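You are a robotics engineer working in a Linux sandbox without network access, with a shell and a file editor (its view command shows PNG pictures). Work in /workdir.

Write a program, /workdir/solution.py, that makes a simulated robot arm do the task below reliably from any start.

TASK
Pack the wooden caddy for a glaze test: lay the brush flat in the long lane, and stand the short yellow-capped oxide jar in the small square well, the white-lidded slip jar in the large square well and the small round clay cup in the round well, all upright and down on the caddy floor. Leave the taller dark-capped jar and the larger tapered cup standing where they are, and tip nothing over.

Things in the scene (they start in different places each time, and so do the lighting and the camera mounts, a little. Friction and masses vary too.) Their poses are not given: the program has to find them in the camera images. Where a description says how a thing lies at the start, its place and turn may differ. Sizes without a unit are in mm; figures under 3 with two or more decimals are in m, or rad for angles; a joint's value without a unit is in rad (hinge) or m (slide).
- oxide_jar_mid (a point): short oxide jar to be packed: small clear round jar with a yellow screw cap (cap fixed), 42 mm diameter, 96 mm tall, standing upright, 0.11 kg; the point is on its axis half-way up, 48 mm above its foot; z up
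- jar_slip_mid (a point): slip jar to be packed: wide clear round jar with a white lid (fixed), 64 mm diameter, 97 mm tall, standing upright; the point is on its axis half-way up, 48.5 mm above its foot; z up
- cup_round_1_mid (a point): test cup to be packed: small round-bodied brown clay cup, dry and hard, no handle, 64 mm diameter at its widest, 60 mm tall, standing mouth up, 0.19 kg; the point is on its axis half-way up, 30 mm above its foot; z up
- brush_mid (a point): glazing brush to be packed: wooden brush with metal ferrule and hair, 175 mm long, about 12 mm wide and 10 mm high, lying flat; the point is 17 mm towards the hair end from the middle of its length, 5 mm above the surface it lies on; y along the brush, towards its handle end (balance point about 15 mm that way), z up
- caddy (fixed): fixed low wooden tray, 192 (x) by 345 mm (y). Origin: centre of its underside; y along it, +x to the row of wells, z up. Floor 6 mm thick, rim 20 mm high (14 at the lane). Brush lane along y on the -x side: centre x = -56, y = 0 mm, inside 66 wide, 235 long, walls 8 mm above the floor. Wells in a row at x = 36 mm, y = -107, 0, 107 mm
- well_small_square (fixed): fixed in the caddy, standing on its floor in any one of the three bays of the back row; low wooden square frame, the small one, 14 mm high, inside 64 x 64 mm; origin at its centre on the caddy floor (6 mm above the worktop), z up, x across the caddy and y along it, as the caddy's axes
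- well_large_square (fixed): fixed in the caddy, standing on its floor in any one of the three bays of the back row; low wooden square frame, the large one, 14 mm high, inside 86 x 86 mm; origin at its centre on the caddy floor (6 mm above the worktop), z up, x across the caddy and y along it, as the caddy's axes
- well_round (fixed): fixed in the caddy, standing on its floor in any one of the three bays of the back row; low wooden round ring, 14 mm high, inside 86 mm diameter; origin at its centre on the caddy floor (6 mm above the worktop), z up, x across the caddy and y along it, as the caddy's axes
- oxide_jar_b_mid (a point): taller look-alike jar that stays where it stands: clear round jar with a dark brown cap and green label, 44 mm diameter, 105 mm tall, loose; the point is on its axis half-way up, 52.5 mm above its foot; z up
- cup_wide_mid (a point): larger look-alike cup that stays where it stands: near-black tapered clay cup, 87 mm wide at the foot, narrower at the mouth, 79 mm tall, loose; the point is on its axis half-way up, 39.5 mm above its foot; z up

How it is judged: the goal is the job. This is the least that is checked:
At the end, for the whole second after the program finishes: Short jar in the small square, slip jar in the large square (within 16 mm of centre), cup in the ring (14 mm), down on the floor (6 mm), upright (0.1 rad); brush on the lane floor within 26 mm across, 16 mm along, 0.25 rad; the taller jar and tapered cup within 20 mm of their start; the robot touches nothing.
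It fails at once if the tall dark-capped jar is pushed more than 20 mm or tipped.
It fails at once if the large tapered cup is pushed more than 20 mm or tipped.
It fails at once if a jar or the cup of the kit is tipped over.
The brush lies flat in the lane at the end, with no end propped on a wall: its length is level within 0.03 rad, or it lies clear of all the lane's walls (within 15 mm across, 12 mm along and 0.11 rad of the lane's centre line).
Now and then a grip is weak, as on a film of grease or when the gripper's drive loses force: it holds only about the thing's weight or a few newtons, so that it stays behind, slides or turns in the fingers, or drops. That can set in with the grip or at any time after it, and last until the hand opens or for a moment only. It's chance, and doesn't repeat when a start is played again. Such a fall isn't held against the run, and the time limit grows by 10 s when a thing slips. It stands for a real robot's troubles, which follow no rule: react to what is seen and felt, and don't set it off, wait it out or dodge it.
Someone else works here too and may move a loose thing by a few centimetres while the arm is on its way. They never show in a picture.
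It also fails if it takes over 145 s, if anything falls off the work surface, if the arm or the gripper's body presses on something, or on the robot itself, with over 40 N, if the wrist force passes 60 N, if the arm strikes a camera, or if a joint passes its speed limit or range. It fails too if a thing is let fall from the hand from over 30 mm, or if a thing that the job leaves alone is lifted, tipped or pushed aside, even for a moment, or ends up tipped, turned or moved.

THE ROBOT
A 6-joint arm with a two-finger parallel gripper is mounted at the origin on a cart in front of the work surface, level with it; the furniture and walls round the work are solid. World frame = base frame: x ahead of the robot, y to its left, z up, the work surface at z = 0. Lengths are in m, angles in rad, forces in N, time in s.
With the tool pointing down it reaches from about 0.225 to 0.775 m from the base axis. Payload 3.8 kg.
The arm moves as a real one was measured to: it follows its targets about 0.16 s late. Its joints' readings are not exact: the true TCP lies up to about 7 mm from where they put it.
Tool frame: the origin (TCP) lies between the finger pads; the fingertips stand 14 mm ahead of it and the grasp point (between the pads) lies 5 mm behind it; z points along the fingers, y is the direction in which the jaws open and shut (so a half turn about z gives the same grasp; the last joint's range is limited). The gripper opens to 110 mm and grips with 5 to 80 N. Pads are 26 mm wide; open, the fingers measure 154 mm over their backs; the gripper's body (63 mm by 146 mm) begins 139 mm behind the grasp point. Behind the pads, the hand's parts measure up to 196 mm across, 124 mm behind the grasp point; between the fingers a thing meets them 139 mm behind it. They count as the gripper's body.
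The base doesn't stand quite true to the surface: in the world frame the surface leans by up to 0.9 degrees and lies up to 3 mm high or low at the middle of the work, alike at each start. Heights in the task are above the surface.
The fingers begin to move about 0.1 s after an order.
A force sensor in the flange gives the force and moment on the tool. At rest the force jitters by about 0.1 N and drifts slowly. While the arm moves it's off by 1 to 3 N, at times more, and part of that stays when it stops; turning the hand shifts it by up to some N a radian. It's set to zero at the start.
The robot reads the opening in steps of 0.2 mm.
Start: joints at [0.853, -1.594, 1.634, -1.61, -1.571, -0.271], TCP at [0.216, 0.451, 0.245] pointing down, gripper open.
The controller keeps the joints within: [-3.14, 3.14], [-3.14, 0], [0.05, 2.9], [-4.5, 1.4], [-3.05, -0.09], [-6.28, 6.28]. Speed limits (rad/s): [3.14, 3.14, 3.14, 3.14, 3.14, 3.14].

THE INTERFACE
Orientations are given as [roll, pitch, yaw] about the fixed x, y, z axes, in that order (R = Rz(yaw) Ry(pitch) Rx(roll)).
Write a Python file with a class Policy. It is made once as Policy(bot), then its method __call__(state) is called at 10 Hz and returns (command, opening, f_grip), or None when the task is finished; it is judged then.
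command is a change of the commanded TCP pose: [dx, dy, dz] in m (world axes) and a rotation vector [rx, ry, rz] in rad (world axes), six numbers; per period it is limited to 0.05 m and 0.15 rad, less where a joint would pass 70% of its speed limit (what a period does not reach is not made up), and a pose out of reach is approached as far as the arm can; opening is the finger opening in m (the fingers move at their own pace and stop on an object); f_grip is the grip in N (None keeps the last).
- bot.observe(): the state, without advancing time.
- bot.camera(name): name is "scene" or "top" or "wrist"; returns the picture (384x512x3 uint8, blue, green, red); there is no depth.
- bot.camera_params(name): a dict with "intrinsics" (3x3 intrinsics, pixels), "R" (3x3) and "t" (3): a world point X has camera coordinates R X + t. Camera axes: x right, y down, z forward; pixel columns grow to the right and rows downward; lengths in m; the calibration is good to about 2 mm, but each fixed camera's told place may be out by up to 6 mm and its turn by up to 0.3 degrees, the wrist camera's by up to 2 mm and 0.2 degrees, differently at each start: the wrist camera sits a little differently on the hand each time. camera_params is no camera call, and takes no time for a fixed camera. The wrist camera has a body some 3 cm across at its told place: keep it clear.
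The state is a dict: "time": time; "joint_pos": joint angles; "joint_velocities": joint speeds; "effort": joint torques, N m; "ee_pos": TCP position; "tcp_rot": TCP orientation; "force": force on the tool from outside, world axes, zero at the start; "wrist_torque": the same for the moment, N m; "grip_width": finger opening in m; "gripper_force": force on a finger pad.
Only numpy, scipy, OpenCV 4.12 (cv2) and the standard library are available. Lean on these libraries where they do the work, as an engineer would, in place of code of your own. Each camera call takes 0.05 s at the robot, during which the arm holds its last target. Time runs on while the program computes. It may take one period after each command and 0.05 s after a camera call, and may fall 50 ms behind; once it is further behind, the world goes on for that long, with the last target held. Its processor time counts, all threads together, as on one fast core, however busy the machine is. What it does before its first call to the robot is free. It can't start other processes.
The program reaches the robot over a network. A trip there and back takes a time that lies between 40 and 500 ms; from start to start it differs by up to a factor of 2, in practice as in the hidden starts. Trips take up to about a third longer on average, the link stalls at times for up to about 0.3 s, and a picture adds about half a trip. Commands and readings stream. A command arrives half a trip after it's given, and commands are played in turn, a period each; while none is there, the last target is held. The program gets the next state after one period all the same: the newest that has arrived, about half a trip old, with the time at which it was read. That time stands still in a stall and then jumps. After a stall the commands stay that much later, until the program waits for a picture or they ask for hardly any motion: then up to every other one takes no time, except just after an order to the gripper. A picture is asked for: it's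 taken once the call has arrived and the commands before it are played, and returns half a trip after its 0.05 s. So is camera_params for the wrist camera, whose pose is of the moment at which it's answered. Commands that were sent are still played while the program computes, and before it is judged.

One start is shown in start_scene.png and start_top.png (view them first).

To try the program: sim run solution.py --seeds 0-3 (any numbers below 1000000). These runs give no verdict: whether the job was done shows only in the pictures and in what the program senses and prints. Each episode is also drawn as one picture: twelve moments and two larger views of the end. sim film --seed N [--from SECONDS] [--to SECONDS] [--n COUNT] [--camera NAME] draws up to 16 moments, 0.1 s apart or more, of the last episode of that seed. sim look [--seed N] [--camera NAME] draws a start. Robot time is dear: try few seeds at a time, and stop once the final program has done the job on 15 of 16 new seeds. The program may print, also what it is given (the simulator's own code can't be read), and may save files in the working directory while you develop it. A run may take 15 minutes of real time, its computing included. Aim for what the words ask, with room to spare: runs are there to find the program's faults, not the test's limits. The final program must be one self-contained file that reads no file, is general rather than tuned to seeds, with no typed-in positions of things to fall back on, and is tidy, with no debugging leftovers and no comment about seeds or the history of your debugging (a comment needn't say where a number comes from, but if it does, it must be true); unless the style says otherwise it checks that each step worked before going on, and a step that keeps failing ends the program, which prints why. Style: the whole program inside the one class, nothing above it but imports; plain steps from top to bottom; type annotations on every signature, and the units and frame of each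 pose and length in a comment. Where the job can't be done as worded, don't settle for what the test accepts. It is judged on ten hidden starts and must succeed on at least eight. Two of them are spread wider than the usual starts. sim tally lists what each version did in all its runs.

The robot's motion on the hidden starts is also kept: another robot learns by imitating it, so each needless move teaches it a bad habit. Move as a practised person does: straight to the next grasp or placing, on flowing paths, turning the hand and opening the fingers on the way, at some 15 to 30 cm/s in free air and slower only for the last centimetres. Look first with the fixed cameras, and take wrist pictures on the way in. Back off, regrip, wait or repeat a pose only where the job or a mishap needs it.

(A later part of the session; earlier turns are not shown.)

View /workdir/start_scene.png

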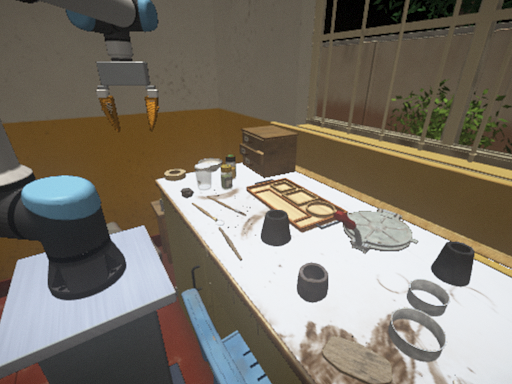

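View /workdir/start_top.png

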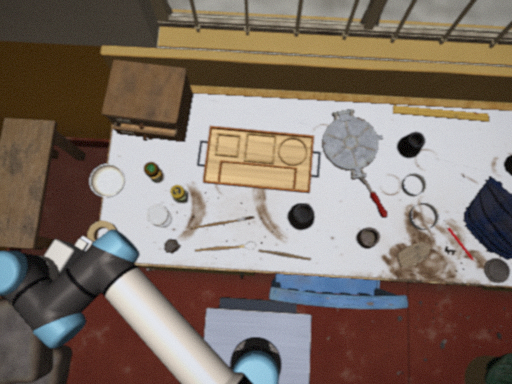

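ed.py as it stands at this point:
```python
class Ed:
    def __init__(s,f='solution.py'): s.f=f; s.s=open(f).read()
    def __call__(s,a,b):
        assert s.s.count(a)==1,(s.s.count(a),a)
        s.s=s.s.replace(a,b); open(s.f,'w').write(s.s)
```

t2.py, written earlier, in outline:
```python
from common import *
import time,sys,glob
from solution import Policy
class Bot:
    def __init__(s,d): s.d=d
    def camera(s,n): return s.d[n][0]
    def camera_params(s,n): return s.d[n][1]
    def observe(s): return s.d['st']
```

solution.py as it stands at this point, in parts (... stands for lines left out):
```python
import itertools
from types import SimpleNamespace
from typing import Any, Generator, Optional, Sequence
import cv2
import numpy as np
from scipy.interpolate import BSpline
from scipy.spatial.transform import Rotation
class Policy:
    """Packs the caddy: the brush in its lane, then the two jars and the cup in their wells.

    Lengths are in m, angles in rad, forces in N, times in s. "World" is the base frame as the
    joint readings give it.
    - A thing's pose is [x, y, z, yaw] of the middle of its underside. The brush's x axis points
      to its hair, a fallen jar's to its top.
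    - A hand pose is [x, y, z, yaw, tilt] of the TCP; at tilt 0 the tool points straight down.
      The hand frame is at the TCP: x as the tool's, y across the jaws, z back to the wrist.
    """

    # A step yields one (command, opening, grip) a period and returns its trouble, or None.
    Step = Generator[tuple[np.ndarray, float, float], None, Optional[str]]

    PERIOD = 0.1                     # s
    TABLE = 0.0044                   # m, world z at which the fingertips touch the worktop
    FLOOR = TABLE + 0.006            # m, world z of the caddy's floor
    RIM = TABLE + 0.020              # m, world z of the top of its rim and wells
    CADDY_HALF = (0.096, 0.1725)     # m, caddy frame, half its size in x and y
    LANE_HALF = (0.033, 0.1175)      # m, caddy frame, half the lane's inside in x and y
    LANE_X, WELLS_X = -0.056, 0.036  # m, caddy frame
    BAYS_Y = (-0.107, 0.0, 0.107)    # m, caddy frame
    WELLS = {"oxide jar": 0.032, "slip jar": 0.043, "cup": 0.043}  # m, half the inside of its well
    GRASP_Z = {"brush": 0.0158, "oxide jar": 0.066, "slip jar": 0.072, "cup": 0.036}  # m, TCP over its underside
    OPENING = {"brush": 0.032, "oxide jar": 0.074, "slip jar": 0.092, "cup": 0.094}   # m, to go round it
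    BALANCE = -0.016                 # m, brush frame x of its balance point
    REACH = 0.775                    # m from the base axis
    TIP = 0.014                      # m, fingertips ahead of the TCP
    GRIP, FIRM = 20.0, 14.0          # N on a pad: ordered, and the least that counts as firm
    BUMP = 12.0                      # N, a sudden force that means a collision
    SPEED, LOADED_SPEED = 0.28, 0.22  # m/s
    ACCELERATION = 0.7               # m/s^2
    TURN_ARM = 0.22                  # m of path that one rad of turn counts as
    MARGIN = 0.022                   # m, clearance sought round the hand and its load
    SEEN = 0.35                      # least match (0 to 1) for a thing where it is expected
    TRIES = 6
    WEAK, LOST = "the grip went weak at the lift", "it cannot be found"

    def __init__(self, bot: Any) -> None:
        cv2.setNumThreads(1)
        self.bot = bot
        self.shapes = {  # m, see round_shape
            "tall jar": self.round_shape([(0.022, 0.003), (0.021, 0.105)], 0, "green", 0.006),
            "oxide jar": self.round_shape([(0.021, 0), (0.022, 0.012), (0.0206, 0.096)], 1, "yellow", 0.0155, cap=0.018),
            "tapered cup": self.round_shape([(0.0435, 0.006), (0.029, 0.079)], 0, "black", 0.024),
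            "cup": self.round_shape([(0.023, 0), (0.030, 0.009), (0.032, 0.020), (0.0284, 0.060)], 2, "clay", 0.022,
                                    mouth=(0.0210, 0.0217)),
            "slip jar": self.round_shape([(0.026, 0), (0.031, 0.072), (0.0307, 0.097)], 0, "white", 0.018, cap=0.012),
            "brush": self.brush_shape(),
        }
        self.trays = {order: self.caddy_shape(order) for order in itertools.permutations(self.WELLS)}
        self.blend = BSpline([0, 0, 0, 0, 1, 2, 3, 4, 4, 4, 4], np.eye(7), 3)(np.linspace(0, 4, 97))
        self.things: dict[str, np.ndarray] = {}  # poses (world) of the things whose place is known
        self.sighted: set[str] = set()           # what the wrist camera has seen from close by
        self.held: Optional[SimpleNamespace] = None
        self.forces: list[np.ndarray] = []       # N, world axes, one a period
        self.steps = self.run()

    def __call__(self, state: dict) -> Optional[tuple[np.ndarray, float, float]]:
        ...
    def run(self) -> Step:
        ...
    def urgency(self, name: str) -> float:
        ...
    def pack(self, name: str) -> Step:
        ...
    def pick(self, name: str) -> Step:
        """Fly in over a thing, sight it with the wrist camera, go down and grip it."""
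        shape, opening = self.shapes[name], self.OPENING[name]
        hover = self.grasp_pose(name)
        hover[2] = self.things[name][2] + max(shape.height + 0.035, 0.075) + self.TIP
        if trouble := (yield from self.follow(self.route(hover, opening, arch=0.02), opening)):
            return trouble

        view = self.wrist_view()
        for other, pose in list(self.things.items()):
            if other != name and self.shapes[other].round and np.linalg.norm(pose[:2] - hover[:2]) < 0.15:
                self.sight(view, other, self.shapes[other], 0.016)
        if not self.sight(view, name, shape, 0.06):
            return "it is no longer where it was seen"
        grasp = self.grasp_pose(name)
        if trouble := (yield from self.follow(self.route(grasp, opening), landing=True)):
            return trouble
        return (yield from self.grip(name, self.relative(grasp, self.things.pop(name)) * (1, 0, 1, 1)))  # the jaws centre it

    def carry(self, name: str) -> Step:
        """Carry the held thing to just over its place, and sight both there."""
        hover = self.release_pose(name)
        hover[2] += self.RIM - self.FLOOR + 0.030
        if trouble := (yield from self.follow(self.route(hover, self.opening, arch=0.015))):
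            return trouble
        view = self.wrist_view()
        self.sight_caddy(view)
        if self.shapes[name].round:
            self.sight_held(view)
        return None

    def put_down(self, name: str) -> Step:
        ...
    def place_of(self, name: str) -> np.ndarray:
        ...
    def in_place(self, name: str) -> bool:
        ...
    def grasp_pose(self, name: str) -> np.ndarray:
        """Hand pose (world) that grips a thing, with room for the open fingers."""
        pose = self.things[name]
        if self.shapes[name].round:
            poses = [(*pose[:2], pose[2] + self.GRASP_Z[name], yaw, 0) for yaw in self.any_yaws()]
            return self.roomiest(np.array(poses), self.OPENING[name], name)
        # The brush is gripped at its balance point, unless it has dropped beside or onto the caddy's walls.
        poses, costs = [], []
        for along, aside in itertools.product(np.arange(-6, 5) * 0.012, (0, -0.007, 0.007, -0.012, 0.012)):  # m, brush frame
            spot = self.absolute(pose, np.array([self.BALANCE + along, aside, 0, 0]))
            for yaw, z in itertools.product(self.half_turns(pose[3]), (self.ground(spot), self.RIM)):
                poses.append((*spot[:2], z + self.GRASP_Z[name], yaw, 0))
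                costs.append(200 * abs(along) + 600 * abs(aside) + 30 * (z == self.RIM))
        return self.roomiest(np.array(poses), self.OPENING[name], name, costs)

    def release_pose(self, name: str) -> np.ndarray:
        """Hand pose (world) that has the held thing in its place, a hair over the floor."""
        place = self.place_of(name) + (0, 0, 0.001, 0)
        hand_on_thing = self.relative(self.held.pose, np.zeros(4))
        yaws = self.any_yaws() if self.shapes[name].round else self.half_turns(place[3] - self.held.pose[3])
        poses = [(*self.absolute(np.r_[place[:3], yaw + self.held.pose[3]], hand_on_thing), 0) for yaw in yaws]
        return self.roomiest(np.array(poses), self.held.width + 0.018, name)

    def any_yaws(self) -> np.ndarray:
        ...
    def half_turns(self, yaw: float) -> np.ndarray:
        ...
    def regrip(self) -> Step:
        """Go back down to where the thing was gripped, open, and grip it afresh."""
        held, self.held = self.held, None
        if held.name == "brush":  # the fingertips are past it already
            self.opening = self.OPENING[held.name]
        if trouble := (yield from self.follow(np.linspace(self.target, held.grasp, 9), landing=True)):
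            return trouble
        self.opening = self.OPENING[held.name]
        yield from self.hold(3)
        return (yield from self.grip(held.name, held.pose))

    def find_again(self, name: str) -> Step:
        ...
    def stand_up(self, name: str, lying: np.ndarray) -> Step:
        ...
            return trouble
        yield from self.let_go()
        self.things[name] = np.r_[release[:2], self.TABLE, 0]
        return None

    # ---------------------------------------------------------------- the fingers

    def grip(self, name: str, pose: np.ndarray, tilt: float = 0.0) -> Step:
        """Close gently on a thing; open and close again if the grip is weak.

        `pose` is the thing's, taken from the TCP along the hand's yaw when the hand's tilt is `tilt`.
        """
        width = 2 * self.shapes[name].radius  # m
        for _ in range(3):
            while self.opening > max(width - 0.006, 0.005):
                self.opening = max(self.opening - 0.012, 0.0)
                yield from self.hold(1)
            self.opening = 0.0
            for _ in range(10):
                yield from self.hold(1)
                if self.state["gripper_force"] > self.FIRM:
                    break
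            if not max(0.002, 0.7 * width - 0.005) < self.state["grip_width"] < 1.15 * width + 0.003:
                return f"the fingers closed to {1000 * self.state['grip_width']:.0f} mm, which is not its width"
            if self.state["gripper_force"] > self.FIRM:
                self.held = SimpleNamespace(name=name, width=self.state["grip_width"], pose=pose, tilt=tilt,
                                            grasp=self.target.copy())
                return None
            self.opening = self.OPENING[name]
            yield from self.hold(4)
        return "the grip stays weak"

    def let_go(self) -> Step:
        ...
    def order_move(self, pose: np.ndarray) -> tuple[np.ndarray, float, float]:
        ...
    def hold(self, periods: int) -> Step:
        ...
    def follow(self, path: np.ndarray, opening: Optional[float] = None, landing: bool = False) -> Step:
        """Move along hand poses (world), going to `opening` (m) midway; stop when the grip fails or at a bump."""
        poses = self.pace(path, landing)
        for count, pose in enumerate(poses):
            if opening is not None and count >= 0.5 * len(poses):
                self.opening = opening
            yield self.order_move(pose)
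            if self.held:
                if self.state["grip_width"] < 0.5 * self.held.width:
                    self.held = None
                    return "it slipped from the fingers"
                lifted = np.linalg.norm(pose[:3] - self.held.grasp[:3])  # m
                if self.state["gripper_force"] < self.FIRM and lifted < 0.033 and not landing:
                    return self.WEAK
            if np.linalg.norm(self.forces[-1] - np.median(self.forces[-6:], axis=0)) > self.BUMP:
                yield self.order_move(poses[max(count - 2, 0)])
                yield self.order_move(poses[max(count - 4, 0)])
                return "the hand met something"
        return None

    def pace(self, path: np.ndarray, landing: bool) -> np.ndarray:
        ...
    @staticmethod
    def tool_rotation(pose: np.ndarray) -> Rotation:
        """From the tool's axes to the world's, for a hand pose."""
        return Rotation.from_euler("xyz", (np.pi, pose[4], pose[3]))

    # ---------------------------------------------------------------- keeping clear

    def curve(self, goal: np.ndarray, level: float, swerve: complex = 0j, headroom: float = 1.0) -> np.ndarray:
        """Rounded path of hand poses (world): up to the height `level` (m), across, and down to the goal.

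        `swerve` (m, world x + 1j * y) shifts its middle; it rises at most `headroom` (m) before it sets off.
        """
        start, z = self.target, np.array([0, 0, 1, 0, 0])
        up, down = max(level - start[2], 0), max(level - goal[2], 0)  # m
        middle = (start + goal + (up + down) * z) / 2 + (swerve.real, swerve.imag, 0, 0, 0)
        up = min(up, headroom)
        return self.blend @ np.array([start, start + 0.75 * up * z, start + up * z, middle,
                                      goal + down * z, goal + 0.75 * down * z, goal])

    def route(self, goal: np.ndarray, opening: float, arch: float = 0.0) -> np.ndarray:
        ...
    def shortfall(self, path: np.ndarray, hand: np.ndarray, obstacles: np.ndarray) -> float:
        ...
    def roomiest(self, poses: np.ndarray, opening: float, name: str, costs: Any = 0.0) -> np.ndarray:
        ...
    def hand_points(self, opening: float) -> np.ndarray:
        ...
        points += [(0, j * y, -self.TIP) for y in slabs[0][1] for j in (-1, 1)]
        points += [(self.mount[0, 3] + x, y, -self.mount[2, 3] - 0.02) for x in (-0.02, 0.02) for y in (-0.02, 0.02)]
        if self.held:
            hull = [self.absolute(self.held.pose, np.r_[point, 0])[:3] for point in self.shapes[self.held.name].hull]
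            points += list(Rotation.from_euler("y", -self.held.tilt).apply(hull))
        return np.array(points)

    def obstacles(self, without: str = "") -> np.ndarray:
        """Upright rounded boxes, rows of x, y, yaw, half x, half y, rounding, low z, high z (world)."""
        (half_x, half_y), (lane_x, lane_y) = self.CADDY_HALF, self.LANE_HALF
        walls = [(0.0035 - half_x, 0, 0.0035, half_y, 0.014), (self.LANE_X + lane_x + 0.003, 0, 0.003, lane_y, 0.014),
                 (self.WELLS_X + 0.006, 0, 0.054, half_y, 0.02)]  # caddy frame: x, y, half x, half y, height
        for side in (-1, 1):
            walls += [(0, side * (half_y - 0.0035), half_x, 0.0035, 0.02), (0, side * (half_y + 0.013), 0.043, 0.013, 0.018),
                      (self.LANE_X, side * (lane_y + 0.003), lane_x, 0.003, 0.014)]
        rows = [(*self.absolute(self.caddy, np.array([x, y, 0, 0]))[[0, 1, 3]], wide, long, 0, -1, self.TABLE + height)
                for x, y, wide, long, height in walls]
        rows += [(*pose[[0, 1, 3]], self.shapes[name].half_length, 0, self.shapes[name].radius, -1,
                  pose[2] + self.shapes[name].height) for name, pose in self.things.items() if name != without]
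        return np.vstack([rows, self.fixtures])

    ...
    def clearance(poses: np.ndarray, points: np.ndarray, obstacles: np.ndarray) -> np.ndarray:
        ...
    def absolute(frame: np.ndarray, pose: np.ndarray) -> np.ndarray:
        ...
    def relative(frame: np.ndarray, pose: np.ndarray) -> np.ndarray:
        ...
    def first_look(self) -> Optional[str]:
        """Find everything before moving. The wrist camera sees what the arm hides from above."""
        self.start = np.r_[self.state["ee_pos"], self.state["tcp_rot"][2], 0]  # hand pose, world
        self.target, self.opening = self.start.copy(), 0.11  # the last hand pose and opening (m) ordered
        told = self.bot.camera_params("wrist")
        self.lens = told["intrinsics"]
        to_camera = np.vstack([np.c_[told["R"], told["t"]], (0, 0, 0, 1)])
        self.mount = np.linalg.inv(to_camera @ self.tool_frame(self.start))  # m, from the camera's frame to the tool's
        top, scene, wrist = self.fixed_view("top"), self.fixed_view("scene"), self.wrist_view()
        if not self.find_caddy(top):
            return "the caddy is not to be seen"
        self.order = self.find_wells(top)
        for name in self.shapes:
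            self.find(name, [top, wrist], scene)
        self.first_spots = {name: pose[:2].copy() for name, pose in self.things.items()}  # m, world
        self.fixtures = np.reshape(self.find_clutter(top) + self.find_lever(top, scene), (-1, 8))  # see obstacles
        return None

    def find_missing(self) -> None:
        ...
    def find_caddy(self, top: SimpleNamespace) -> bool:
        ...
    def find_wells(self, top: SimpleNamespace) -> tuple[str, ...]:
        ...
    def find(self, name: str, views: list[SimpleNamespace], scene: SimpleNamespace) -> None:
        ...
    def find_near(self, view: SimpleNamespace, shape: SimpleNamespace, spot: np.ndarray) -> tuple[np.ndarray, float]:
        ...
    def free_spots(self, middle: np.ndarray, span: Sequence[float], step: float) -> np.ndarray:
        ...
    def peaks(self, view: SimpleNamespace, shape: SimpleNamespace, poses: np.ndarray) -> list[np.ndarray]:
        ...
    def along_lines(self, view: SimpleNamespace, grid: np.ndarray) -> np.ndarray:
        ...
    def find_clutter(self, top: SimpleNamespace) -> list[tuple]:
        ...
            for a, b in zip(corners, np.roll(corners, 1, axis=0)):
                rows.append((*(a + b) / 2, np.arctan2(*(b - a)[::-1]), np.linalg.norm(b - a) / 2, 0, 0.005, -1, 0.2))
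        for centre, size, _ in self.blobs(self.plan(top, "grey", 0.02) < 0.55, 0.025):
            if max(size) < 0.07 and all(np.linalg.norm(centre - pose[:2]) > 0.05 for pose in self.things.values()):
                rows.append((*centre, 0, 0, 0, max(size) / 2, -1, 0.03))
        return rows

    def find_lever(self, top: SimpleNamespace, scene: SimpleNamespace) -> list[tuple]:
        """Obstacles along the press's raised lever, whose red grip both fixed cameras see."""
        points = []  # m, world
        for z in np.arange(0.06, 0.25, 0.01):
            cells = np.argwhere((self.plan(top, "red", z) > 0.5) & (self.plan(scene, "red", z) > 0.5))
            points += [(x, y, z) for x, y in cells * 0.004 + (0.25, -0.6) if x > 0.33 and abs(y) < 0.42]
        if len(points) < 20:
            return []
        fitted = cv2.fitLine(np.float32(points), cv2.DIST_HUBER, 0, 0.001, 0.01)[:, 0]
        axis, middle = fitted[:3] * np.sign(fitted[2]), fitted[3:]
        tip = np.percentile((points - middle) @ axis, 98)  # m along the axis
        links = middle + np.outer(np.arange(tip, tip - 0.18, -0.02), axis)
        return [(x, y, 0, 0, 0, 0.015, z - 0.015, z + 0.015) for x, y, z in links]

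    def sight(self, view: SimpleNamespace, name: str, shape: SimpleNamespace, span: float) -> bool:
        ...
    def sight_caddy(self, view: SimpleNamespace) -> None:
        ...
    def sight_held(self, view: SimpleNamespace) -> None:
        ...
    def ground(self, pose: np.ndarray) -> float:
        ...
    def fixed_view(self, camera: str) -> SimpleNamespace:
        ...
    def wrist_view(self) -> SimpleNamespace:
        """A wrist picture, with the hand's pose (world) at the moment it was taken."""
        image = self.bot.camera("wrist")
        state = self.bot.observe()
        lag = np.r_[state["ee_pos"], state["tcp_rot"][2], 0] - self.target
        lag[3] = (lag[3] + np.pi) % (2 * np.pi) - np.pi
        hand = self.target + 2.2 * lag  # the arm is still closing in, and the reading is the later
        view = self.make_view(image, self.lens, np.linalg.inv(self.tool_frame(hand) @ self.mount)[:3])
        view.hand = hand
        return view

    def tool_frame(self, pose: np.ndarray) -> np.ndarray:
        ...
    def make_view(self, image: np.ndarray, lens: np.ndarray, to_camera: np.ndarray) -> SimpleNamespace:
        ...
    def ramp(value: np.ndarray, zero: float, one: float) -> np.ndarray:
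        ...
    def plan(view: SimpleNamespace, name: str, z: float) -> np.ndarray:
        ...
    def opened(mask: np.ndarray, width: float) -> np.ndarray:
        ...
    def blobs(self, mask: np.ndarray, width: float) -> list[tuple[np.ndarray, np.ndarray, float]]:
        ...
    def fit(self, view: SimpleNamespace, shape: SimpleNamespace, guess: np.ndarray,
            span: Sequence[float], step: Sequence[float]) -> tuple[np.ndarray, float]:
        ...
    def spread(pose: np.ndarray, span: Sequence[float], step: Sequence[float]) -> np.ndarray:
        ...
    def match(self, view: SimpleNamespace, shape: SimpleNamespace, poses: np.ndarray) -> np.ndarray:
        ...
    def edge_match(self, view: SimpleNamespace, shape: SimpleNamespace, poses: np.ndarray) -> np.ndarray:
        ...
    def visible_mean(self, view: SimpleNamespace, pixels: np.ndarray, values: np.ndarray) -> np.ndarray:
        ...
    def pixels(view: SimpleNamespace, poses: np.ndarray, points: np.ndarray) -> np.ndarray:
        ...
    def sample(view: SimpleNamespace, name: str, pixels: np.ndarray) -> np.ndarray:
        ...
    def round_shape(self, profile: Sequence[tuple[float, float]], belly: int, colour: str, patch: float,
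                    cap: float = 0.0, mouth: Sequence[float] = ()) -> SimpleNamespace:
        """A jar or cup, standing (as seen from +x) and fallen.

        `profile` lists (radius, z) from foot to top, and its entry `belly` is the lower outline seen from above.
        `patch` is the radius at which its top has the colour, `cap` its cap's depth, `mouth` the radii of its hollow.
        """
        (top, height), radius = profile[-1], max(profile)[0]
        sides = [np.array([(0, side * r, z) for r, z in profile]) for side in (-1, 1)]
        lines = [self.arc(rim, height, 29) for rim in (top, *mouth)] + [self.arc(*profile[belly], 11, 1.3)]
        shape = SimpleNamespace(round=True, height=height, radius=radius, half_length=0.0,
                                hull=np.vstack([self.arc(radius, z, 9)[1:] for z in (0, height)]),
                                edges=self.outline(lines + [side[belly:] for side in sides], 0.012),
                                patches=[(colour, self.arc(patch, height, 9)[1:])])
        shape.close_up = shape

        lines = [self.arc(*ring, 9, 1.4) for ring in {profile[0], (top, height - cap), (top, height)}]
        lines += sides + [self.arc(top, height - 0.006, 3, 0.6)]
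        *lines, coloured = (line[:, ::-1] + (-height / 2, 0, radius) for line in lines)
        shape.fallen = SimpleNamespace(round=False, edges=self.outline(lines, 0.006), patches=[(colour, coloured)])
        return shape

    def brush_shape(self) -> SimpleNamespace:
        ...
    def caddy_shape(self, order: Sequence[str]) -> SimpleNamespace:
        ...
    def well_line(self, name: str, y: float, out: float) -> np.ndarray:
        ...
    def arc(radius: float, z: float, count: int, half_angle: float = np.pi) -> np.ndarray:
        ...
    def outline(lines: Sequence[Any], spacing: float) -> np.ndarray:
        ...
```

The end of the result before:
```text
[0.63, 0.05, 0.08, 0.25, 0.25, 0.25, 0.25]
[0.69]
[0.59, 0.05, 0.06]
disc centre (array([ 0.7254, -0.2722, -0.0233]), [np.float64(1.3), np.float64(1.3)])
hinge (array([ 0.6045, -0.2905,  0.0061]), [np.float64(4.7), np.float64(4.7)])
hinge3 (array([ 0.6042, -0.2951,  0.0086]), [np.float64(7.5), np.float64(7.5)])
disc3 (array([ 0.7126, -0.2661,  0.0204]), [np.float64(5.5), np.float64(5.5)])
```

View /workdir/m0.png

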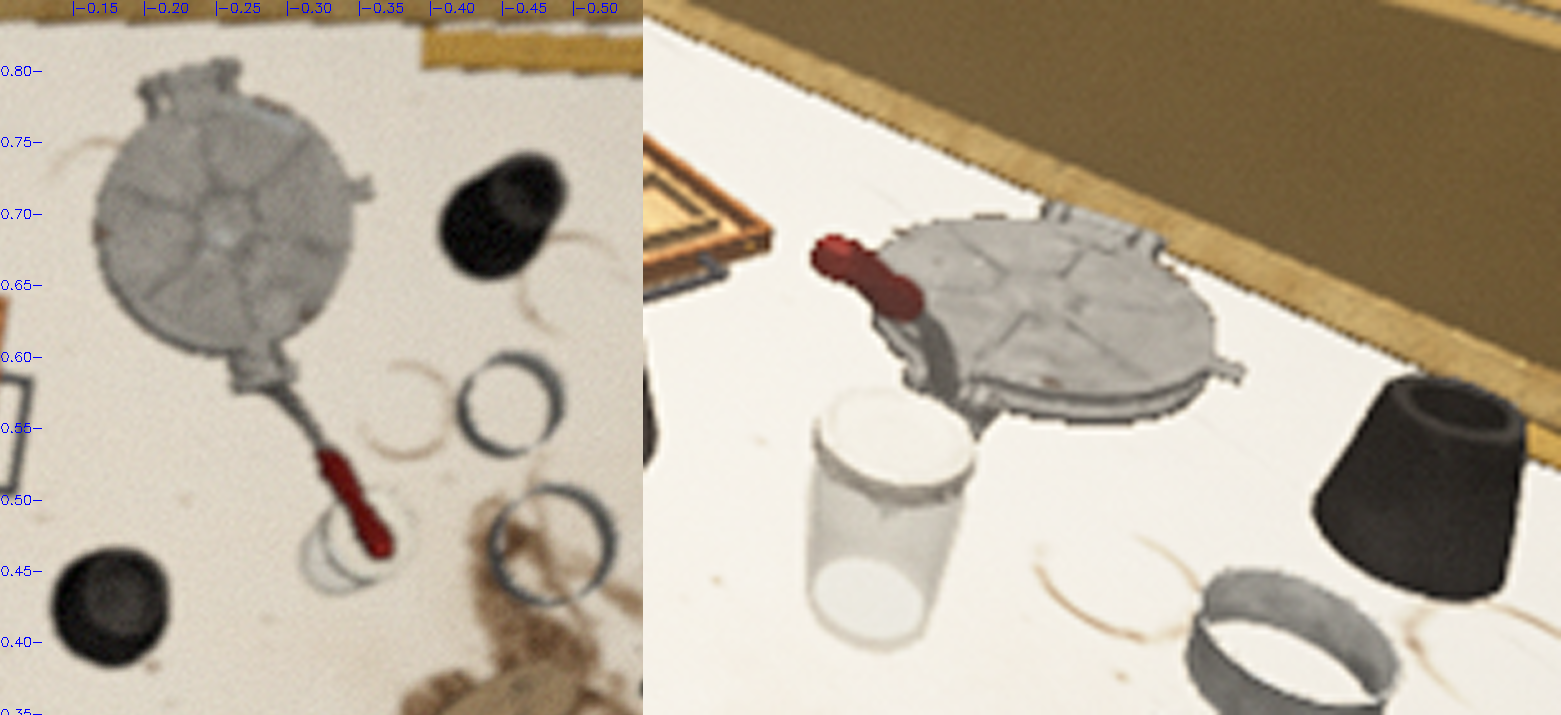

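```bash
cd /workdir && export OMP_NUM_THREADS=1 OPENBLAS_NUM_THREADS=1 && python3 - <<'E'
from ed import Ed
rep=Ed()
rep('''    - A hand pose is [x, y, z, yaw, tilt] of the TCP; at tilt 0 the tool points straight down.
''','''    - A hand pose is [x, y, z, yaw, tilt] of the TCP. At tilt 0 the tool points straight down; it
      tilts about the jaws' axis, the wrist leaning towards the yaw.
''')
rep('''        hover = self.grasp_pose(name)
        hover[2] = self.things[name][2] + max(shape.height + 0.035, 0.075) + self.TIP
''','''        hover = self.grasp_pose(name)
        hover += (self.things[name][2] + max(shape.height + 0.035, 0.075) + self.TIP - hover[2]) * self.backwards(hover)
''')
rep('''        return (yield from self.grip(name, self.relative(grasp, self.things.pop(name)) * (1, 0, 1, 1)))  # the jaws centre it
''','''        in_hand = self.relative(grasp, self.things.pop(name)) * (1, 0, 1, 1)  # the jaws centre it
        return (yield from self.grip(name, in_hand, grasp[4]))
''')
rep('''        if self.shapes[name].round:
            poses = [(*pose[:2], pose[2] + self.GRASP_Z[name], yaw, 0) for yaw in self.any_yaws()]
            return self.roomiest(np.array(poses), self.OPENING[name], name)
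''','''        if self.shapes[name].round:  # the hand tilts only to get in under the press's lever
            poses = np.array([(*pose[:2], pose[2] + self.GRASP_Z[name], yaw, tilt)
                              for yaw in self.any_yaws() for tilt in (0, -0.35, 0.35, -0.7, 0.7)])
            return self.roomiest(poses, self.OPENING[name], name, 3 * np.sqrt(abs(poses[:, 4])) + abs(poses[:, 4] - self.target[4]))
''')
rep('''        poses = [(*self.absolute(np.r_[place[:3], yaw + self.held.pose[3]], hand_on_thing), 0) for yaw in yaws]
''','''        poses = [(*self.absolute(np.r_[place[:3], yaw + self.held.pose[3]], hand_on_thing), self.held.tilt) for yaw in yaws]
''')
rep('''        return (yield from self.grip(held.name, held.pose))''','''        return (yield from self.grip(held.name, held.pose, held.tilt))''')
rep('''pose: np.ndarray, tilt: float = 0.0) -> Step:''','''pose: np.ndarray, tilt: float) -> Step:''')
rep('''                yield self.order_move(poses[max(count - 2, 0)])
                yield self.order_move(poses[max(count - 4, 0)])
                return "the hand met something"
''','''                for back in (2, 3, 4):  # the arm is some two periods behind its orders
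                    yield self.order_move(poses[max(count - back, 0)])
                self.margin += 0.008
                return "the hand met something"
''')
rep('''    MARGIN = 0.022                   # m, clearance sought round the hand and its load
''','')
rep('''        self.forces: list''','''        self.margin = 0.022                      # m, clearance sought round the hand and its load; more after a bump
        self.forces: list''')
rep('''        return Rotation.from_euler("xyz", (np.pi, pose[4], pose[3]))
''','''        return Rotation.from_euler("xyz", (np.pi, pose[4], pose[3]))

    def backwards(self, pose: np.ndarray) -> np.ndarray:
        """The change of a hand pose (world) that draws it back by 1 m along the fingers."""
        return np.r_[self.tool_rotation(pose).apply((0, 0, -1)), 0, 0]
''')
s=rep.s
a=s.index('    def curve(');b=s.index('    def obstacles(')
rep(s[a:b],'''    def curve(self, goal: np.ndarray, level: float, swerve: complex = 0j, slide: complex = 0j) -> np.ndarray:
        """Rounded path of hand poses (world): up to the height `level` (m), across, and down to the goal.

        `swerve` shifts its middle, and it slides by `slide` before it rises (m, world x + 1j * y).
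        A load comes straight down, an empty hand along its fingers.
        """
        start, z = self.target, np.array([0, 0, 1, 0, 0])
        up = max(level - start[2], 0) * z + (slide.real, slide.imag, 0, 0, 0)
        down = max(level - goal[2], 0) * (z if self.held else self.backwards(goal) / np.cos(goal[4]))
        middle = (start + up + goal + down) / 2 + (swerve.real, swerve.imag, 0, 0, 0)
        first = np.array([slide.real, slide.imag, 0.015, 0, 0]) if slide else 0.75 * up
        return self.blend @ np.array([start, start + first, start + up, middle, goal + down, goal + 0.75 * down, goal])

    def route(self, goal: np.ndarray, opening: float, arch: float = 0.0) -> np.ndarray:
        """The shortest path (hand poses, world) with room round it, coming down at least `arch` (m).

        A load is kept low, so that it has not far to fall. `opening` (m) is the fingers' at the goal.
        """
        hands, obstacles = (self.hand_points(self.opening), self.hand_points(opening)), self.obstacles()
        heading = np.angle(complex(*(goal - self.target)[:2]))
        swerves = [0j] + [size * np.exp(1j * (heading + side * np.pi / 4)) for size in (0.07, 0.14, 0.21) for side in range(8)]
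        slides = {0j, self.way_out(goal, hands[0], obstacles) if arch else 0j}
        ways = []
        for lift, swerve, slide in itertools.product((0, 0.02, 0.04, 0.06, 0.085, 0.11), swerves, slides):  # m
            path = self.curve(goal, lift + (goal[2] + arch if arch else self.target[2] - 0.005), swerve, slide)
            length = np.linalg.norm(np.diff(path[:, :3], axis=0), axis=1).sum()
            ways.append((length + 0.2 * abs(swerve) + abs(slide) + 2 * lift * bool(self.held), path))
        ways.sort(key=lambda way: way[0])

        best_cost, best = np.inf, None
        for cost, path in ways:
            if cost >= best_cost:
                break
            cost += 10 * self.overreach(path).max()
            halves = zip((path[:49:4], path[:47:-4]), hands)  # each from its end to the middle
            cost += 30 * max(self.shortfall(half, hand, obstacles) for half, hand in halves)
            if cost < best_cost:
                best_cost, best = cost, path
        return best

    def way_out(self, goal: np.ndarray, hand: np.ndarray, obstacles: np.ndarray) -> complex:
        """The slide (m, world x + 1j * y) that takes the hand out from under the lever on its way to a goal."""
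        costs = {}
        for slide in [0j] + [size * np.exp(1j * side * np.pi / 6) for size in (0.06, 0.12) for side in range(12)]:
            out = self.target + (slide.real, slide.imag, 0.015, 0, 0)
            path = np.vstack([np.linspace(self.target, out, 6), np.linspace(out, out + (0, 0, 0.06, 0, 0), 4)[1:]])
            lack = self.shortfall(path, hand, obstacles)
            if not slide and not lack:
                return slide
            costs[slide] = abs(slide) + 0.3 * np.linalg.norm((goal - out)[:2]) + 30 * lack
        return min(costs, key=costs.get)

    def shortfall(self, path: np.ndarray, hand: np.ndarray, obstacles: np.ndarray) -> float:
        """Most room (m) that a path (hand poses, world) lacks; near its first pose, less room will do."""
        room = self.clearance(path, hand, obstacles)
        away = np.linalg.norm(path[:, :2] - path[0, :2], axis=1)[:, None]  # m
        return max(0.0, (np.minimum(self.margin, room[0] - 0.003 + 0.5 * away) - room).max())

    def overreach(self, poses: np.ndarray) -> np.ndarray:
        """How much (m) too near or too far from the base axis the wrist is, for each hand pose (world)."""
        wrist = abs(poses[:, 0] + 1j * poses[:, 1] + 0.33 * np.sin(poses[:, 4]) * np.exp(1j * poses[:, 3]))
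        return abs(wrist - np.clip(wrist, 0.32, self.REACH))

    def roomiest(self, poses: np.ndarray, opening: float, name: str, costs: Any = 0.0) -> np.ndarray:
        """Of hand poses (world) at a thing, the one with room and little turn; `costs` count as rad of turn."""
        costs = abs(poses[:, 3] - self.target[3]) + 300 * self.overreach(poses) + np.array(costs)
        hand = np.unique(np.vstack([self.hand_points(width) for width in (opening, 2 * self.shapes[name].radius)]), axis=0)
        obstacles = self.obstacles(without=name)
        best_cost, best = np.inf, None
        for index in np.argsort(costs):
            if costs[index] >= best_cost:
                break
            room = self.clearance(poses[index, None], hand, obstacles)[0]  # m
            cost = costs[index] + 8 * (np.maximum(1 - room / self.margin, 0) ** 2 + 3 * (room < 0)).sum()
            if cost < best_cost:
                best_cost, best = cost, poses[index]
        return best

    def hand_points(self, opening: float) -> np.ndarray:
        """Points (m, hand frame) on the hand at an opening (m), and on its load."""
        gap = max(opening, self.held.width if self.held else 0) / 2
        slabs = [((0, 0.013), (gap, gap + 0.007), -self.TIP), ((0.013,), (gap, gap + 0.016), 0.015),  # x, y, z
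                 ((0.013,), (gap, gap + 0.021), 0.045), ((0.014,), (gap, gap + 0.024), 0.072),
                 ((0.018,), (gap, gap + 0.027), 0.1), ((0.025,), (gap, gap + 0.022, gap + 0.043), 0.119),
                 ((0, 0.032), (0, 0.036, 0.073), 0.134), ((0.032,), (0, 0.036, 0.073), 0.175),
                 ((0.04,), (0.04,), 0.25), ((0.05,), (0.05,), 0.33)]
        points = list({(i * x, j * y, z) for xs, ys, z in slabs for x in xs for y in ys for i in (-1, 1) for j in (-1, 1)})
        points += [(self.mount[0, 3] + x, y, -self.mount[2, 3] - 0.02) for x in (-0.02, 0.02) for y in (-0.02, 0.02)]
        if self.held:
            hull = [self.absolute(self.held.pose, np.r_[point, 0])[:3] for point in self.shapes[self.held.name].hull]
            points += list(Rotation.from_euler("y", -self.held.tilt).apply(hull))
        return np.array(points)

''')
rep('''hull=np.vstack([self.arc(radius, z, 9)[1:] for z in (0, height)]),''','''hull=np.vstack([self.arc(radius, z, 9)[1:] for z in (0, height)] + [(0, 0, height)]),''')
rep('''        lag = np.r_[state["ee_pos"], state["tcp_rot"][2], 0] - self.target''','''        lag = np.r_[state["ee_pos"], state["tcp_rot"][2], state["tcp_rot"][1]] - self.target''')
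rep('''        """Obstacles along the press's raised lever, whose red grip both fixed cameras see."""''','''        """Obstacles for the press and its raised lever, whose red grip both fixed cameras see."""''')
rep('''        links = middle + np.outer(np.arange(tip, tip - 0.18, -0.02), axis)
        return [(x, y, 0, 0, 0, 0.015, z - 0.015, z + 0.015) for x, y, z in links]
''','''        links = middle + np.outer(np.arange(tip, tip - 0.17, -0.02), axis)
        inward = -axis[:2] / np.linalg.norm(axis[:2])
        rows = [(x, y, 0, 0, 0, 0.015, z - 0.015 if z > 0.12 else -1, z + 0.015) for x, y, z in links]
        return rows + [(*links[0, :2] + out * inward, 0, 0, 0, radius, -1, 0.04)  # its hinge and its plates
                       for out, radius in ((0.16, 0.022), (0.265, 0.09))]
''')
rep('self.find_lever(top, scene)','self.find_press(top, scene)');rep('def find_lever(','def find_press(')
E
cat > t14.py <<'E'
# offline: things placed round the lever; true clearance with a dense hand against the true lever and the other things
from t2 import *
from types import SimpleNamespace as NS
from scipy.spatial.transform import Rotation
A,B=np.array([.435,-.331,.184]),np.array([.557,-.296,.087])
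C=np.array([.585,-.287,.02])
lev=np.vstack([np.linspace(A,A+.7*(B-A),25),np.linspace(A+.7*(B-A),C,20)]);rad=np.r_[np.full(25,.0115),np.full(20,.007)]
def boxd(p,c,h): q=abs(p-c)-h;return np.linalg.norm(np.maximum(q,0),axis=-1)+np.minimum(q.max(-1),0)
def true(P,path,w):
    m=9
    for pose in path:
        R=Rotation.from_euler('yz',(pose[4],pose[3]));p=R.inv().apply(lev-pose[:3]);p[:,1]=abs(p[:,1]);g=w/2
        d=[boxd(p,np.array(c),np.array(h)) for c,h in [((0,g+.007,.01),(.013,.007,.024)),((0,g+.011,.07),(.014,.011,.04)),((0,g+.021,.127),(.025,.022,.008)),((0,0,.18),(.032,.073,.046)),((0,0,.3),(.04,.04,.08)),((-.075,0,.207),(.018,.018,.018))]]
        if P.held:
            s=P.shapes[P.held.name];q=lev-pose[:3];z=q[:,2]-P.held.pose[2]
            a,b=np.hypot(*q[:,:2].T)-s.radius,z-s.height;d.append(np.hypot(np.maximum(a,0),np.maximum(b,0))+np.minimum(np.maximum(a,b),0))
        m=min(m,(np.min(d,0)-rad).min())
    return m
def case(P,name,xy,frm):
    P.things[name]=np.r_[xy,P.TABLE,0];P.held=None;P.opening=.06;P.target=frm.copy();sh=P.shapes[name];op=P.OPENING[name];T=[]
    t=time.process_time();h=P.grasp_pose(name);h+=(P.things[name][2]+max(sh.height+.035,.075)+P.TIP-h[2])*P.backwards(h)
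    r1=P.route(h,op,arch=.02);T.append(time.process_time()-t);c1=true(P,r1[::2],op);P.target=h;P.opening=op
    t=time.process_time();g=P.grasp_pose(name);r2=P.route(g,op);T.append(time.process_time()-t);c2=true(P,r2[::4],op);P.target=g
    w=2*sh.radius-.003;c3=true(P,[g],w);P.opening=0
    P.held=NS(name=name,width=w,pose=P.relative(g,P.things.pop(name)),tilt=g[4],grasp=g)
    t=time.process_time();rl=P.release_pose(name);rl[2]+=.044;r3=P.route(rl,0,arch=.015);T.append(time.process_time()-t);c4=true(P,r3[::2],w)
    ob=P.obstacles();ob=ob[ob[:,6]<0];ob=ob[ob[:,7]>.05];ob=ob[np.hypot(ob[:,0]-.54,ob[:,1]+.3)>.05]
    c5=P.clearance(r3[::2],P.hand_points(0),ob).min()
    P.held=None
    return np.array([c1,c2,c3,c4,c5])*1e3,g,T,(r1,r2,r3),np.linalg.norm(np.diff(r3[:,:3],axis=0),axis=1).sum(),r3[:,2].max()-g[2]
if __name__=='__main__':
  u=(B-A)[:2]/np.linalg.norm((B-A)[:2]);v=np.r_[-u[1],u[0]]
  for k in eval(sys.argv[1]):
    P,d,r,t=start(k);base=dict(P.things)
    for name in eval(sys.argv[2]):
      for al in (-50,-20,15,50,85):
        for la in (-55,-25,0,25,55):
          xy=A[:2]+u*al/1e3+v*la/1e3
          if al>80 and abs(la)<50: continue
          P.things={n:p for n,p in base.items() if n!=name and np.linalg.norm(p[:2]-xy)>.11}
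          frm=np.r_[P.place_of('brush')[:2],.025,P.start[3]+[-1.2,1.9][k%2],0]
          c,g,T,_,L,up=case(P,name,xy,frm)
          print(k,name,al,la,np.round(c).astype(int),f'yaw {g[3]:.2f} tilt {g[4]:.2f} len {L:.2f} up {up*1e3:.0f} cpu',np.round(T,2),'  <<<' if c.min()<6 else '')
E
python3 t14.py '[18]' "['slip jar','cup','oxide jar']"
```

```text
18 slip jar -50 -55 [22 24 24 13 27] yaw -2.69 tilt 0.00 len 0.77 up 106 cpu [0.03 0.01 0.18] 
18 slip jar -50 -25 [26 23 22 10 27] yaw -2.69 tilt 0.00 len 0.75 up 106 cpu [0.03 0.01 0.26] 
18 slip jar -50 0 [36 20 20  6 41] yaw -2.96 tilt 0.00 len 0.78 up 151 cpu [0.03 0.01 0.27] 
18 slip jar -50 25 [33 24 24 24 27] yaw -3.22 tilt 0.00 len 0.65 up 66 cpu [0.02 0.01 0.16] 
18 slip jar -50 55 [31 32 31 31 22] yaw -3.22 tilt 0.00 len 0.65 up 106 cpu [0.01 0.01 0.09] 
18 slip jar -20 -55 [ 30  23  20 -13  60] yaw -2.04 tilt 0.00 len 0.83 up 151 cpu [0.09 0.01 0.27]   <<<
18 slip jar -20 -25 [31 15 15 15 27] yaw -2.04 tilt 0.00 len 0.78 up 106 cpu [0.08 0.01 0.36] 
18 slip jar -20 0 [16 15 15 15 25] yaw -2.69 tilt 0.00 len 0.74 up 106 cpu [0.1  0.01 0.32] 
18 slip jar -20 25 [27 15 12 12 26] yaw -3.48 tilt 0.00 len 0.68 up 106 cpu [0.04 0.01 0.32] 
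18 slip jar -20 55 [35 24 22 22 45] yaw -3.74 tilt 0.00 len 0.57 up 66 cpu [0.01 0.01 0.04] 
18 slip jar 15 -55 [21 18 21 -4 50] yaw -4.26 tilt 0.00 len 0.80 up 151 cpu [0.12 0.01 0.5 ]   <<<
18 slip jar 15 -25 [ 36  33  27 -27   7] yaw -3.09 tilt 0.70 len 0.61 up 66 cpu [0.04 0.06 0.58]   <<<
18 slip jar 15 0 [36 39 38 26 23] yaw -3.22 tilt 0.70 len 0.75 up 126 cpu [0.06 0.06 0.57] 
18 slip jar 15 25 [29 26 22 22 25] yaw -3.87 tilt 0.35 len 0.74 up 106 cpu [0.02 0.02 0.37] 
18 slip jar 15 55 [32 23 22 22 55] yaw -4.40 tilt 0.00 len 0.51 up 66 cpu [0.01 0.01 0.05] 
18 slip jar 50 -55 [28 22 22 13 50] yaw -4.26 tilt 0.00 len 0.67 up 66 cpu [0.08 0.01 0.23] 
18 slip jar 50 -25 [ 27  23  23 -31  60] yaw -2.17 tilt 0.70 len 0.92 up 151 cpu [0.16 0.06 0.5 ]   <<<
18 slip jar 50 0 [ 30  29  12 -34  18] yaw -2.69 tilt -0.35 len 0.60 up 86 cpu [0.05 0.04 0.29]   <<<
18 slip jar 50 25 [ 30  26  26 -14   8] yaw -3.61 tilt 0.70 len 0.54 up 66 cpu [0.25 0.2  0.55]   <<<
18 slip jar 50 55 [31 28 28 27 39] yaw -3.87 tilt 0.35 len 0.49 up 66 cpu [0.02 0.02 0.05] 
18 slip jar 85 -55 [34 28 28 11 50] yaw -4.26 tilt 0.00 len 0.66 up 66 cpu [0.06 0.01 0.14] 
18 slip jar 85 55 [35 28 29 17 60] yaw -4.53 tilt 0.00 len 0.47 up 66 cpu [0.02 0.01 0.05] 
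18 cup -50 -55 [21 15 15 15 27] yaw -2.69 tilt 0.00 len 0.68 up 106 cpu [0.03 0.01 0.15] 
18 cup -50 -25 [24 10 10 10 27] yaw -2.69 tilt 0.00 len 0.66 up 106 cpu [0.04 0.01 0.2 ] 
18 cup -50 0 [21  5  5  5 27] yaw -3.09 tilt 0.00 len 0.65 up 106 cpu [0.02 0.01 0.18]   <<<
18 cup -50 25 [27 12 12 12 26] yaw -3.48 tilt 0.00 len 0.60 up 106 cpu [0.01 0.01 0.12] 
18 cup -50 55 [33 17 17 17 24] yaw -3.09 tilt 0.00 len 0.56 up 106 cpu [0.02 0.01 0.1 ] 
18 cup -20 -55 [ 27  13  13 -37 127] yaw -1.91 tilt 0.00 len 0.79 up 176 cpu [0.13 0.01 0.27]   <<<
18 cup -20 -25 [26 19 19 19 23] yaw -3.09 tilt 0.35 len 0.60 up 106 cpu [0.02 0.02 0.25] 
18 cup -20 0 [22 24 24 24 23] yaw -3.22 tilt 0.35 len 0.59 up 126 cpu [0.02 0.02 0.33] 
18 cup -20 25 [32 32 32 32 25] yaw -3.22 tilt 0.35 len 0.58 up 106 cpu [0.01 0.02 0.28] 
18 cup -20 55 [ 48  43  43  30 129] yaw -3.22 tilt 0.35 len 0.47 up 66 cpu [0.01 0.02 0.02] 
18 cup 15 -55 [32 15 15 15 27] yaw -2.43 tilt 0.35 len 0.67 up 106 cpu [0.08 0.02 0.44] 
18 cup 15 -25 [29 33 33 11 13] yaw -3.22 tilt 0.70 len 0.55 up 66 cpu [0.04 0.06 0.55] 
18 cup 15 0 [41 40 40 24 18] yaw -3.22 tilt 0.70 len 0.56 up 106 cpu [0.04 0.07 0.57] 
18 cup 15 25 [40 18 18 18 23] yaw -3.87 tilt 0.35 len 0.59 up 106 cpu [0.02 0.02 0.31] 
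18 cup 15 55 [ 41  25  25  25 122] yaw -3.48 tilt 0.35 len 0.42 up 66 cpu [0.02 0.02 0.05] 
18 cup 50 -55 [ 23  16  16  16 123] yaw -4.26 tilt 0.00 len 0.60 up 66 cpu [0.13 0.01 0.19] 
18 cup 50 -25 [32 27 27  7 87] yaw -2.30 tilt 0.70 len 0.63 up 86 cpu [0.12 0.06 0.31] 
18 cup 50 0 [41 12 12 12 22] yaw -2.56 tilt 0.70 len 0.64 up 106 cpu [0.13 0.08 0.34] 
18 cup 50 25 [24 30 30 -1  3] yaw -3.48 tilt 0.70 len 0.44 up 66 cpu [0.26 0.26 0.58]   <<<
18 cup 50 55 [43 25 25 25 99] yaw -3.87 tilt 0.35 len 0.39 up 66 cpu [0.02 0.02 0.05] 
18 cup 85 -55 [ 34  22  22  16 123] yaw -4.26 tilt 0.00 len 0.56 up 66 cpu [0.08 0.01 0.13] 
18 cup 85 55 [50 37 37 26 94] yaw -4.13 tilt 0.35 len 0.37 up 66 cpu [0.02 0.02 0.05] 
18 oxide jar -50 -55 [24 22 22 22 26] yaw -2.69 tilt 0.00 len 0.60 up 106 cpu [0.03 0.01 0.15] 
18 oxide jar -50 -25 [26 18 18 18 26] yaw -2.69 tilt 0.00 len 0.58 up 106 cpu [0.03 0.01 0.15] 
18 oxide jar -50 0 [22 15 14 14 27] yaw -3.09 tilt 0.00 len 0.53 up 106 cpu [0.02 0.01 0.12] 
18 oxide jar -50 25 [29 19 19 19 27] yaw -3.48 tilt 0.00 len 0.49 up 106 cpu [0.01 0.01 0.1 ] 
18 oxide jar -50 55 [33 28 28 28 25] yaw -3.22 tilt 0.00 len 0.46 up 106 cpu [0.01 0.01 0.08] 
18 oxide jar -20 -55 [ 31  18  18 -27 119] yaw -2.04 tilt 0.00 len 0.66 up 151 cpu [0.13 0.01 0.23]   <<<
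18 oxide jar -20 -25 [25 21 20 20 22] yaw -3.09 tilt 0.35 len 0.51 up 106 cpu [0.03 0.03 0.23] 
18 oxide jar -20 0 [34 30 27 27 21] yaw -3.22 tilt 0.35 len 0.47 up 106 cpu [0.02 0.03 0.25] 
18 oxide jar -20 25 [30 38 34 34 25] yaw -3.22 tilt 0.35 len 0.48 up 106 cpu [0.01 0.03 0.23] 
18 oxide jar -20 55 [ 33  19  19  19 230] yaw -3.74 tilt 0.00 len 0.37 up 66 cpu [0.01 0.01 0.01] 
18 oxide jar 15 -55 [ 28  18  17 -16 117] yaw -4.53 tilt 0.00 len 0.60 up 126 cpu [0.11 0.01 0.18]   <<<
18 oxide jar 15 -25 [29 29 26 25 26] yaw -3.09 tilt 0.70 len 0.59 up 106 cpu [0.03 0.05 0.55] 
18 oxide jar 15 0 [28 37 35 32 22] yaw -3.22 tilt 0.70 len 0.53 up 106 cpu [0.02 0.06 0.55] 
18 oxide jar 15 25 [38 42 41 31 21] yaw -3.22 tilt 0.70 len 0.46 up 106 cpu [0.02 0.06 0.37] 
18 oxide jar 15 55 [ 33  26  26  26 231] yaw -3.48 tilt 0.35 len 0.33 up 66 cpu [0.02 0.03 0.05] 
18 oxide jar 50 -55 [ 27  22  23   6 118] yaw -4.26 tilt 0.00 len 0.49 up 66 cpu [0.08 0.01 0.1 ]   <<<
18 oxide jar 50 -25 [ 19  24  24 -14  96] yaw -2.17 tilt 0.70 len 0.62 up 126 cpu [0.15 0.06 0.44]   <<<
18 oxide jar 50 0 [27  4  4  4 27] yaw -2.82 tilt 0.70 len 0.61 up 106 cpu [0.15 0.09 0.41]   <<<
18 oxide jar 50 25 [28 20 20 17 23] yaw -3.48 tilt 0.70 len 0.54 up 106 cpu [0.25 0.16 0.56] 
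18 oxide jar 50 55 [ 35  26  27  27 206] yaw -3.87 tilt 0.35 len 0.29 up 66 cpu [0.02 0.03 0.05] 
18 oxide jar 85 -55 [ 34  27  29  22 129] yaw -4.26 tilt 0.00 len 0.47 up 66 cpu [0.06 0.01 0.07] 
18 oxide jar 85 55 [ 48  37  36  25 202] yaw -4.26 tilt 0.35 len 0.27 up 66 cpu [0.02 0.03 0.05]
```

```bash
cd /workdir && export OMP_NUM_THREADS=1 OPENBLAS_NUM_THREADS=1 && python3 - <<'E'
from ed import Ed
rep=Ed();s=rep.s
a=s.index('    def route(');b=s.index('    def shortfall(')
rep(s[a:b],'''    def route(self, goal: np.ndarray, opening: float, arch: float = 0.0) -> np.ndarray:
        """The shortest path (hand poses, world) with room round it, coming down at least `arch` (m).

        A load is kept low, so that it has not far to fall. `opening` (m) is the fingers' at the goal.
        """
        hands, obstacles = (self.hand_points(self.opening), self.hand_points(opening)), self.obstacles()
        level = goal[2] + arch if arch else self.target[2] - 0.005  # m, world
        heading = np.exp(1j * np.angle(complex(*(goal - self.target)[:2])))
        swerves = [0j] + [size * heading * 1j ** (side / 2) for size in (0.07, 0.14, 0.21) for side in range(8)]
        slides = [0j] + [size * 1j ** (side / 4) for size in (0.06, 0.11, 0.17, 0.24) for side in range(16)]

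        # The hand slides out from under the lever first, if it has to; then it goes over or round the rest.
        lever = obstacles[obstacles[:, 7] > self.target[2]]
        slide = self.best_way(goal, level, itertools.product([0.03], [0j], slides), hands, lever)[2] if arch else 0j
        lift, swerve, slide = self.best_way(goal, level, itertools.product((0, 0.02, 0.04, 0.06, 0.085, 0.11), swerves, {0j, slide}),
                                            hands, obstacles)
        return self.curve(goal, level + lift, swerve, slide)

    def best_way(self, goal: np.ndarray, level: float, ways: Any, hands: Sequence[np.ndarray],
                 obstacles: np.ndarray) -> tuple[float, complex, complex]:
        """Of ways (lift over `level`, swerve, slide; see curve), a short one with room for the hand as it is at either end."""
        priced = []
        for lift, swerve, slide in ways:
            path = self.curve(goal, level + lift, swerve, slide)
            length = np.linalg.norm(np.diff(path[:, :3], axis=0), axis=1).sum()  # m
            priced.append((length + 0.2 * abs(swerve) + 0.5 * abs(slide) + 2 * lift * bool(self.held), path, (lift, swerve, slide)))
        best_cost, best = np.inf, None
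        for cost, path, way in sorted(priced, key=lambda entry: entry[0]):
            if cost >= best_cost:
                break
            halves = zip((path[:49:3], path[:47:-4]), hands)  # each from its end to the middle
            lack = max(self.shortfall(half, hand, obstacles) for half, hand in halves)  # m
            cost += 30 * lack + 3000 * lack ** 2 + 10 * self.overreach(path).max()
            if cost < best_cost:
                best_cost, best = cost, way
        return best

''')
rep('''max(0.0, (np.minimum(self.margin, room[0] - 0.003 + 0.5 * away) - room).max())''','''(np.minimum(self.margin, room[0] - 0.003 + 0.5 * away) - room).max(initial=0)''')
E
python3 t14.py '[18]' "['slip jar','cup','oxide jar']" | awk '/<<</ || NR%6==0'
```

```text
18 slip jar -20 -55 [30 23 20 20 26] yaw -2.04 tilt 0.00 len 0.86 up 66 cpu [0.27 0.01 0.33] 
18 slip jar 15 -25 [36 33 27 21 48] yaw -3.09 tilt 0.70 len 0.93 up 151 cpu [0.08 0.17 0.68] 
18 slip jar 50 -55 [28 22 22 -1 50] yaw -4.26 tilt 0.00 len 0.85 up 151 cpu [0.17 0.01 0.65]   <<<
18 slip jar 50 0 [30 29 12  5 16] yaw -2.69 tilt -0.35 len 0.92 up 66 cpu [0.09 0.05 0.7 ]   <<<
18 slip jar 85 -55 [34 28 28 -5 50] yaw -4.26 tilt 0.00 len 0.83 up 176 cpu [0.12 0.01 0.65]   <<<
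18 cup -50 -25 [24 10 10 10 27] yaw -2.69 tilt 0.00 len 0.66 up 106 cpu [0.12 0.01 0.35] 
18 cup -50 0 [21  5  5  5 27] yaw -3.09 tilt 0.00 len 0.65 up 106 cpu [0.08 0.01 0.41]   <<<
18 cup -20 0 [22 24 24 24 25] yaw -3.22 tilt 0.35 len 0.69 up 106 cpu [0.04 0.03 0.37] 
18 cup 15 25 [40 18 18 16 25] yaw -3.87 tilt 0.35 len 0.48 up 86 cpu [0.03 0.03 0.67] 
18 cup 50 -55 [ 23  16  16  -6 123] yaw -4.26 tilt 0.00 len 0.67 up 126 cpu [0.24 0.01 0.66]   <<<
18 cup 50 25 [37 30 30 30  3] yaw -3.48 tilt 0.70 len 0.49 up 126 cpu [0.67 0.32 0.73]   <<<
18 cup 50 55 [43 25 25 25 99] yaw -3.87 tilt 0.35 len 0.39 up 66 cpu [0.03 0.03 0.02] 
18 oxide jar -50 25 [29 19 19 19 27] yaw -3.48 tilt 0.00 len 0.49 up 106 cpu [0.03 0.01 0.18] 
18 oxide jar -20 55 [ 33  19  19  19 230] yaw -3.74 tilt 0.00 len 0.37 up 66 cpu [0.03 0.01 0.02] 
18 oxide jar 50 -55 [ 27  22  23   6 118] yaw -4.26 tilt 0.00 len 0.49 up 66 cpu [0.18 0.01 0.18]   <<<
18 oxide jar 50 0 [27  4  4  4 25] yaw -2.82 tilt 0.70 len 0.61 up 106 cpu [0.3  0.19 0.44]   <<<
18 oxide jar 85 55 [ 48  37  36  25 202] yaw -4.26 tilt 0.35 len 0.27 up 66 cpu [0.03 0.05 0.02]
```

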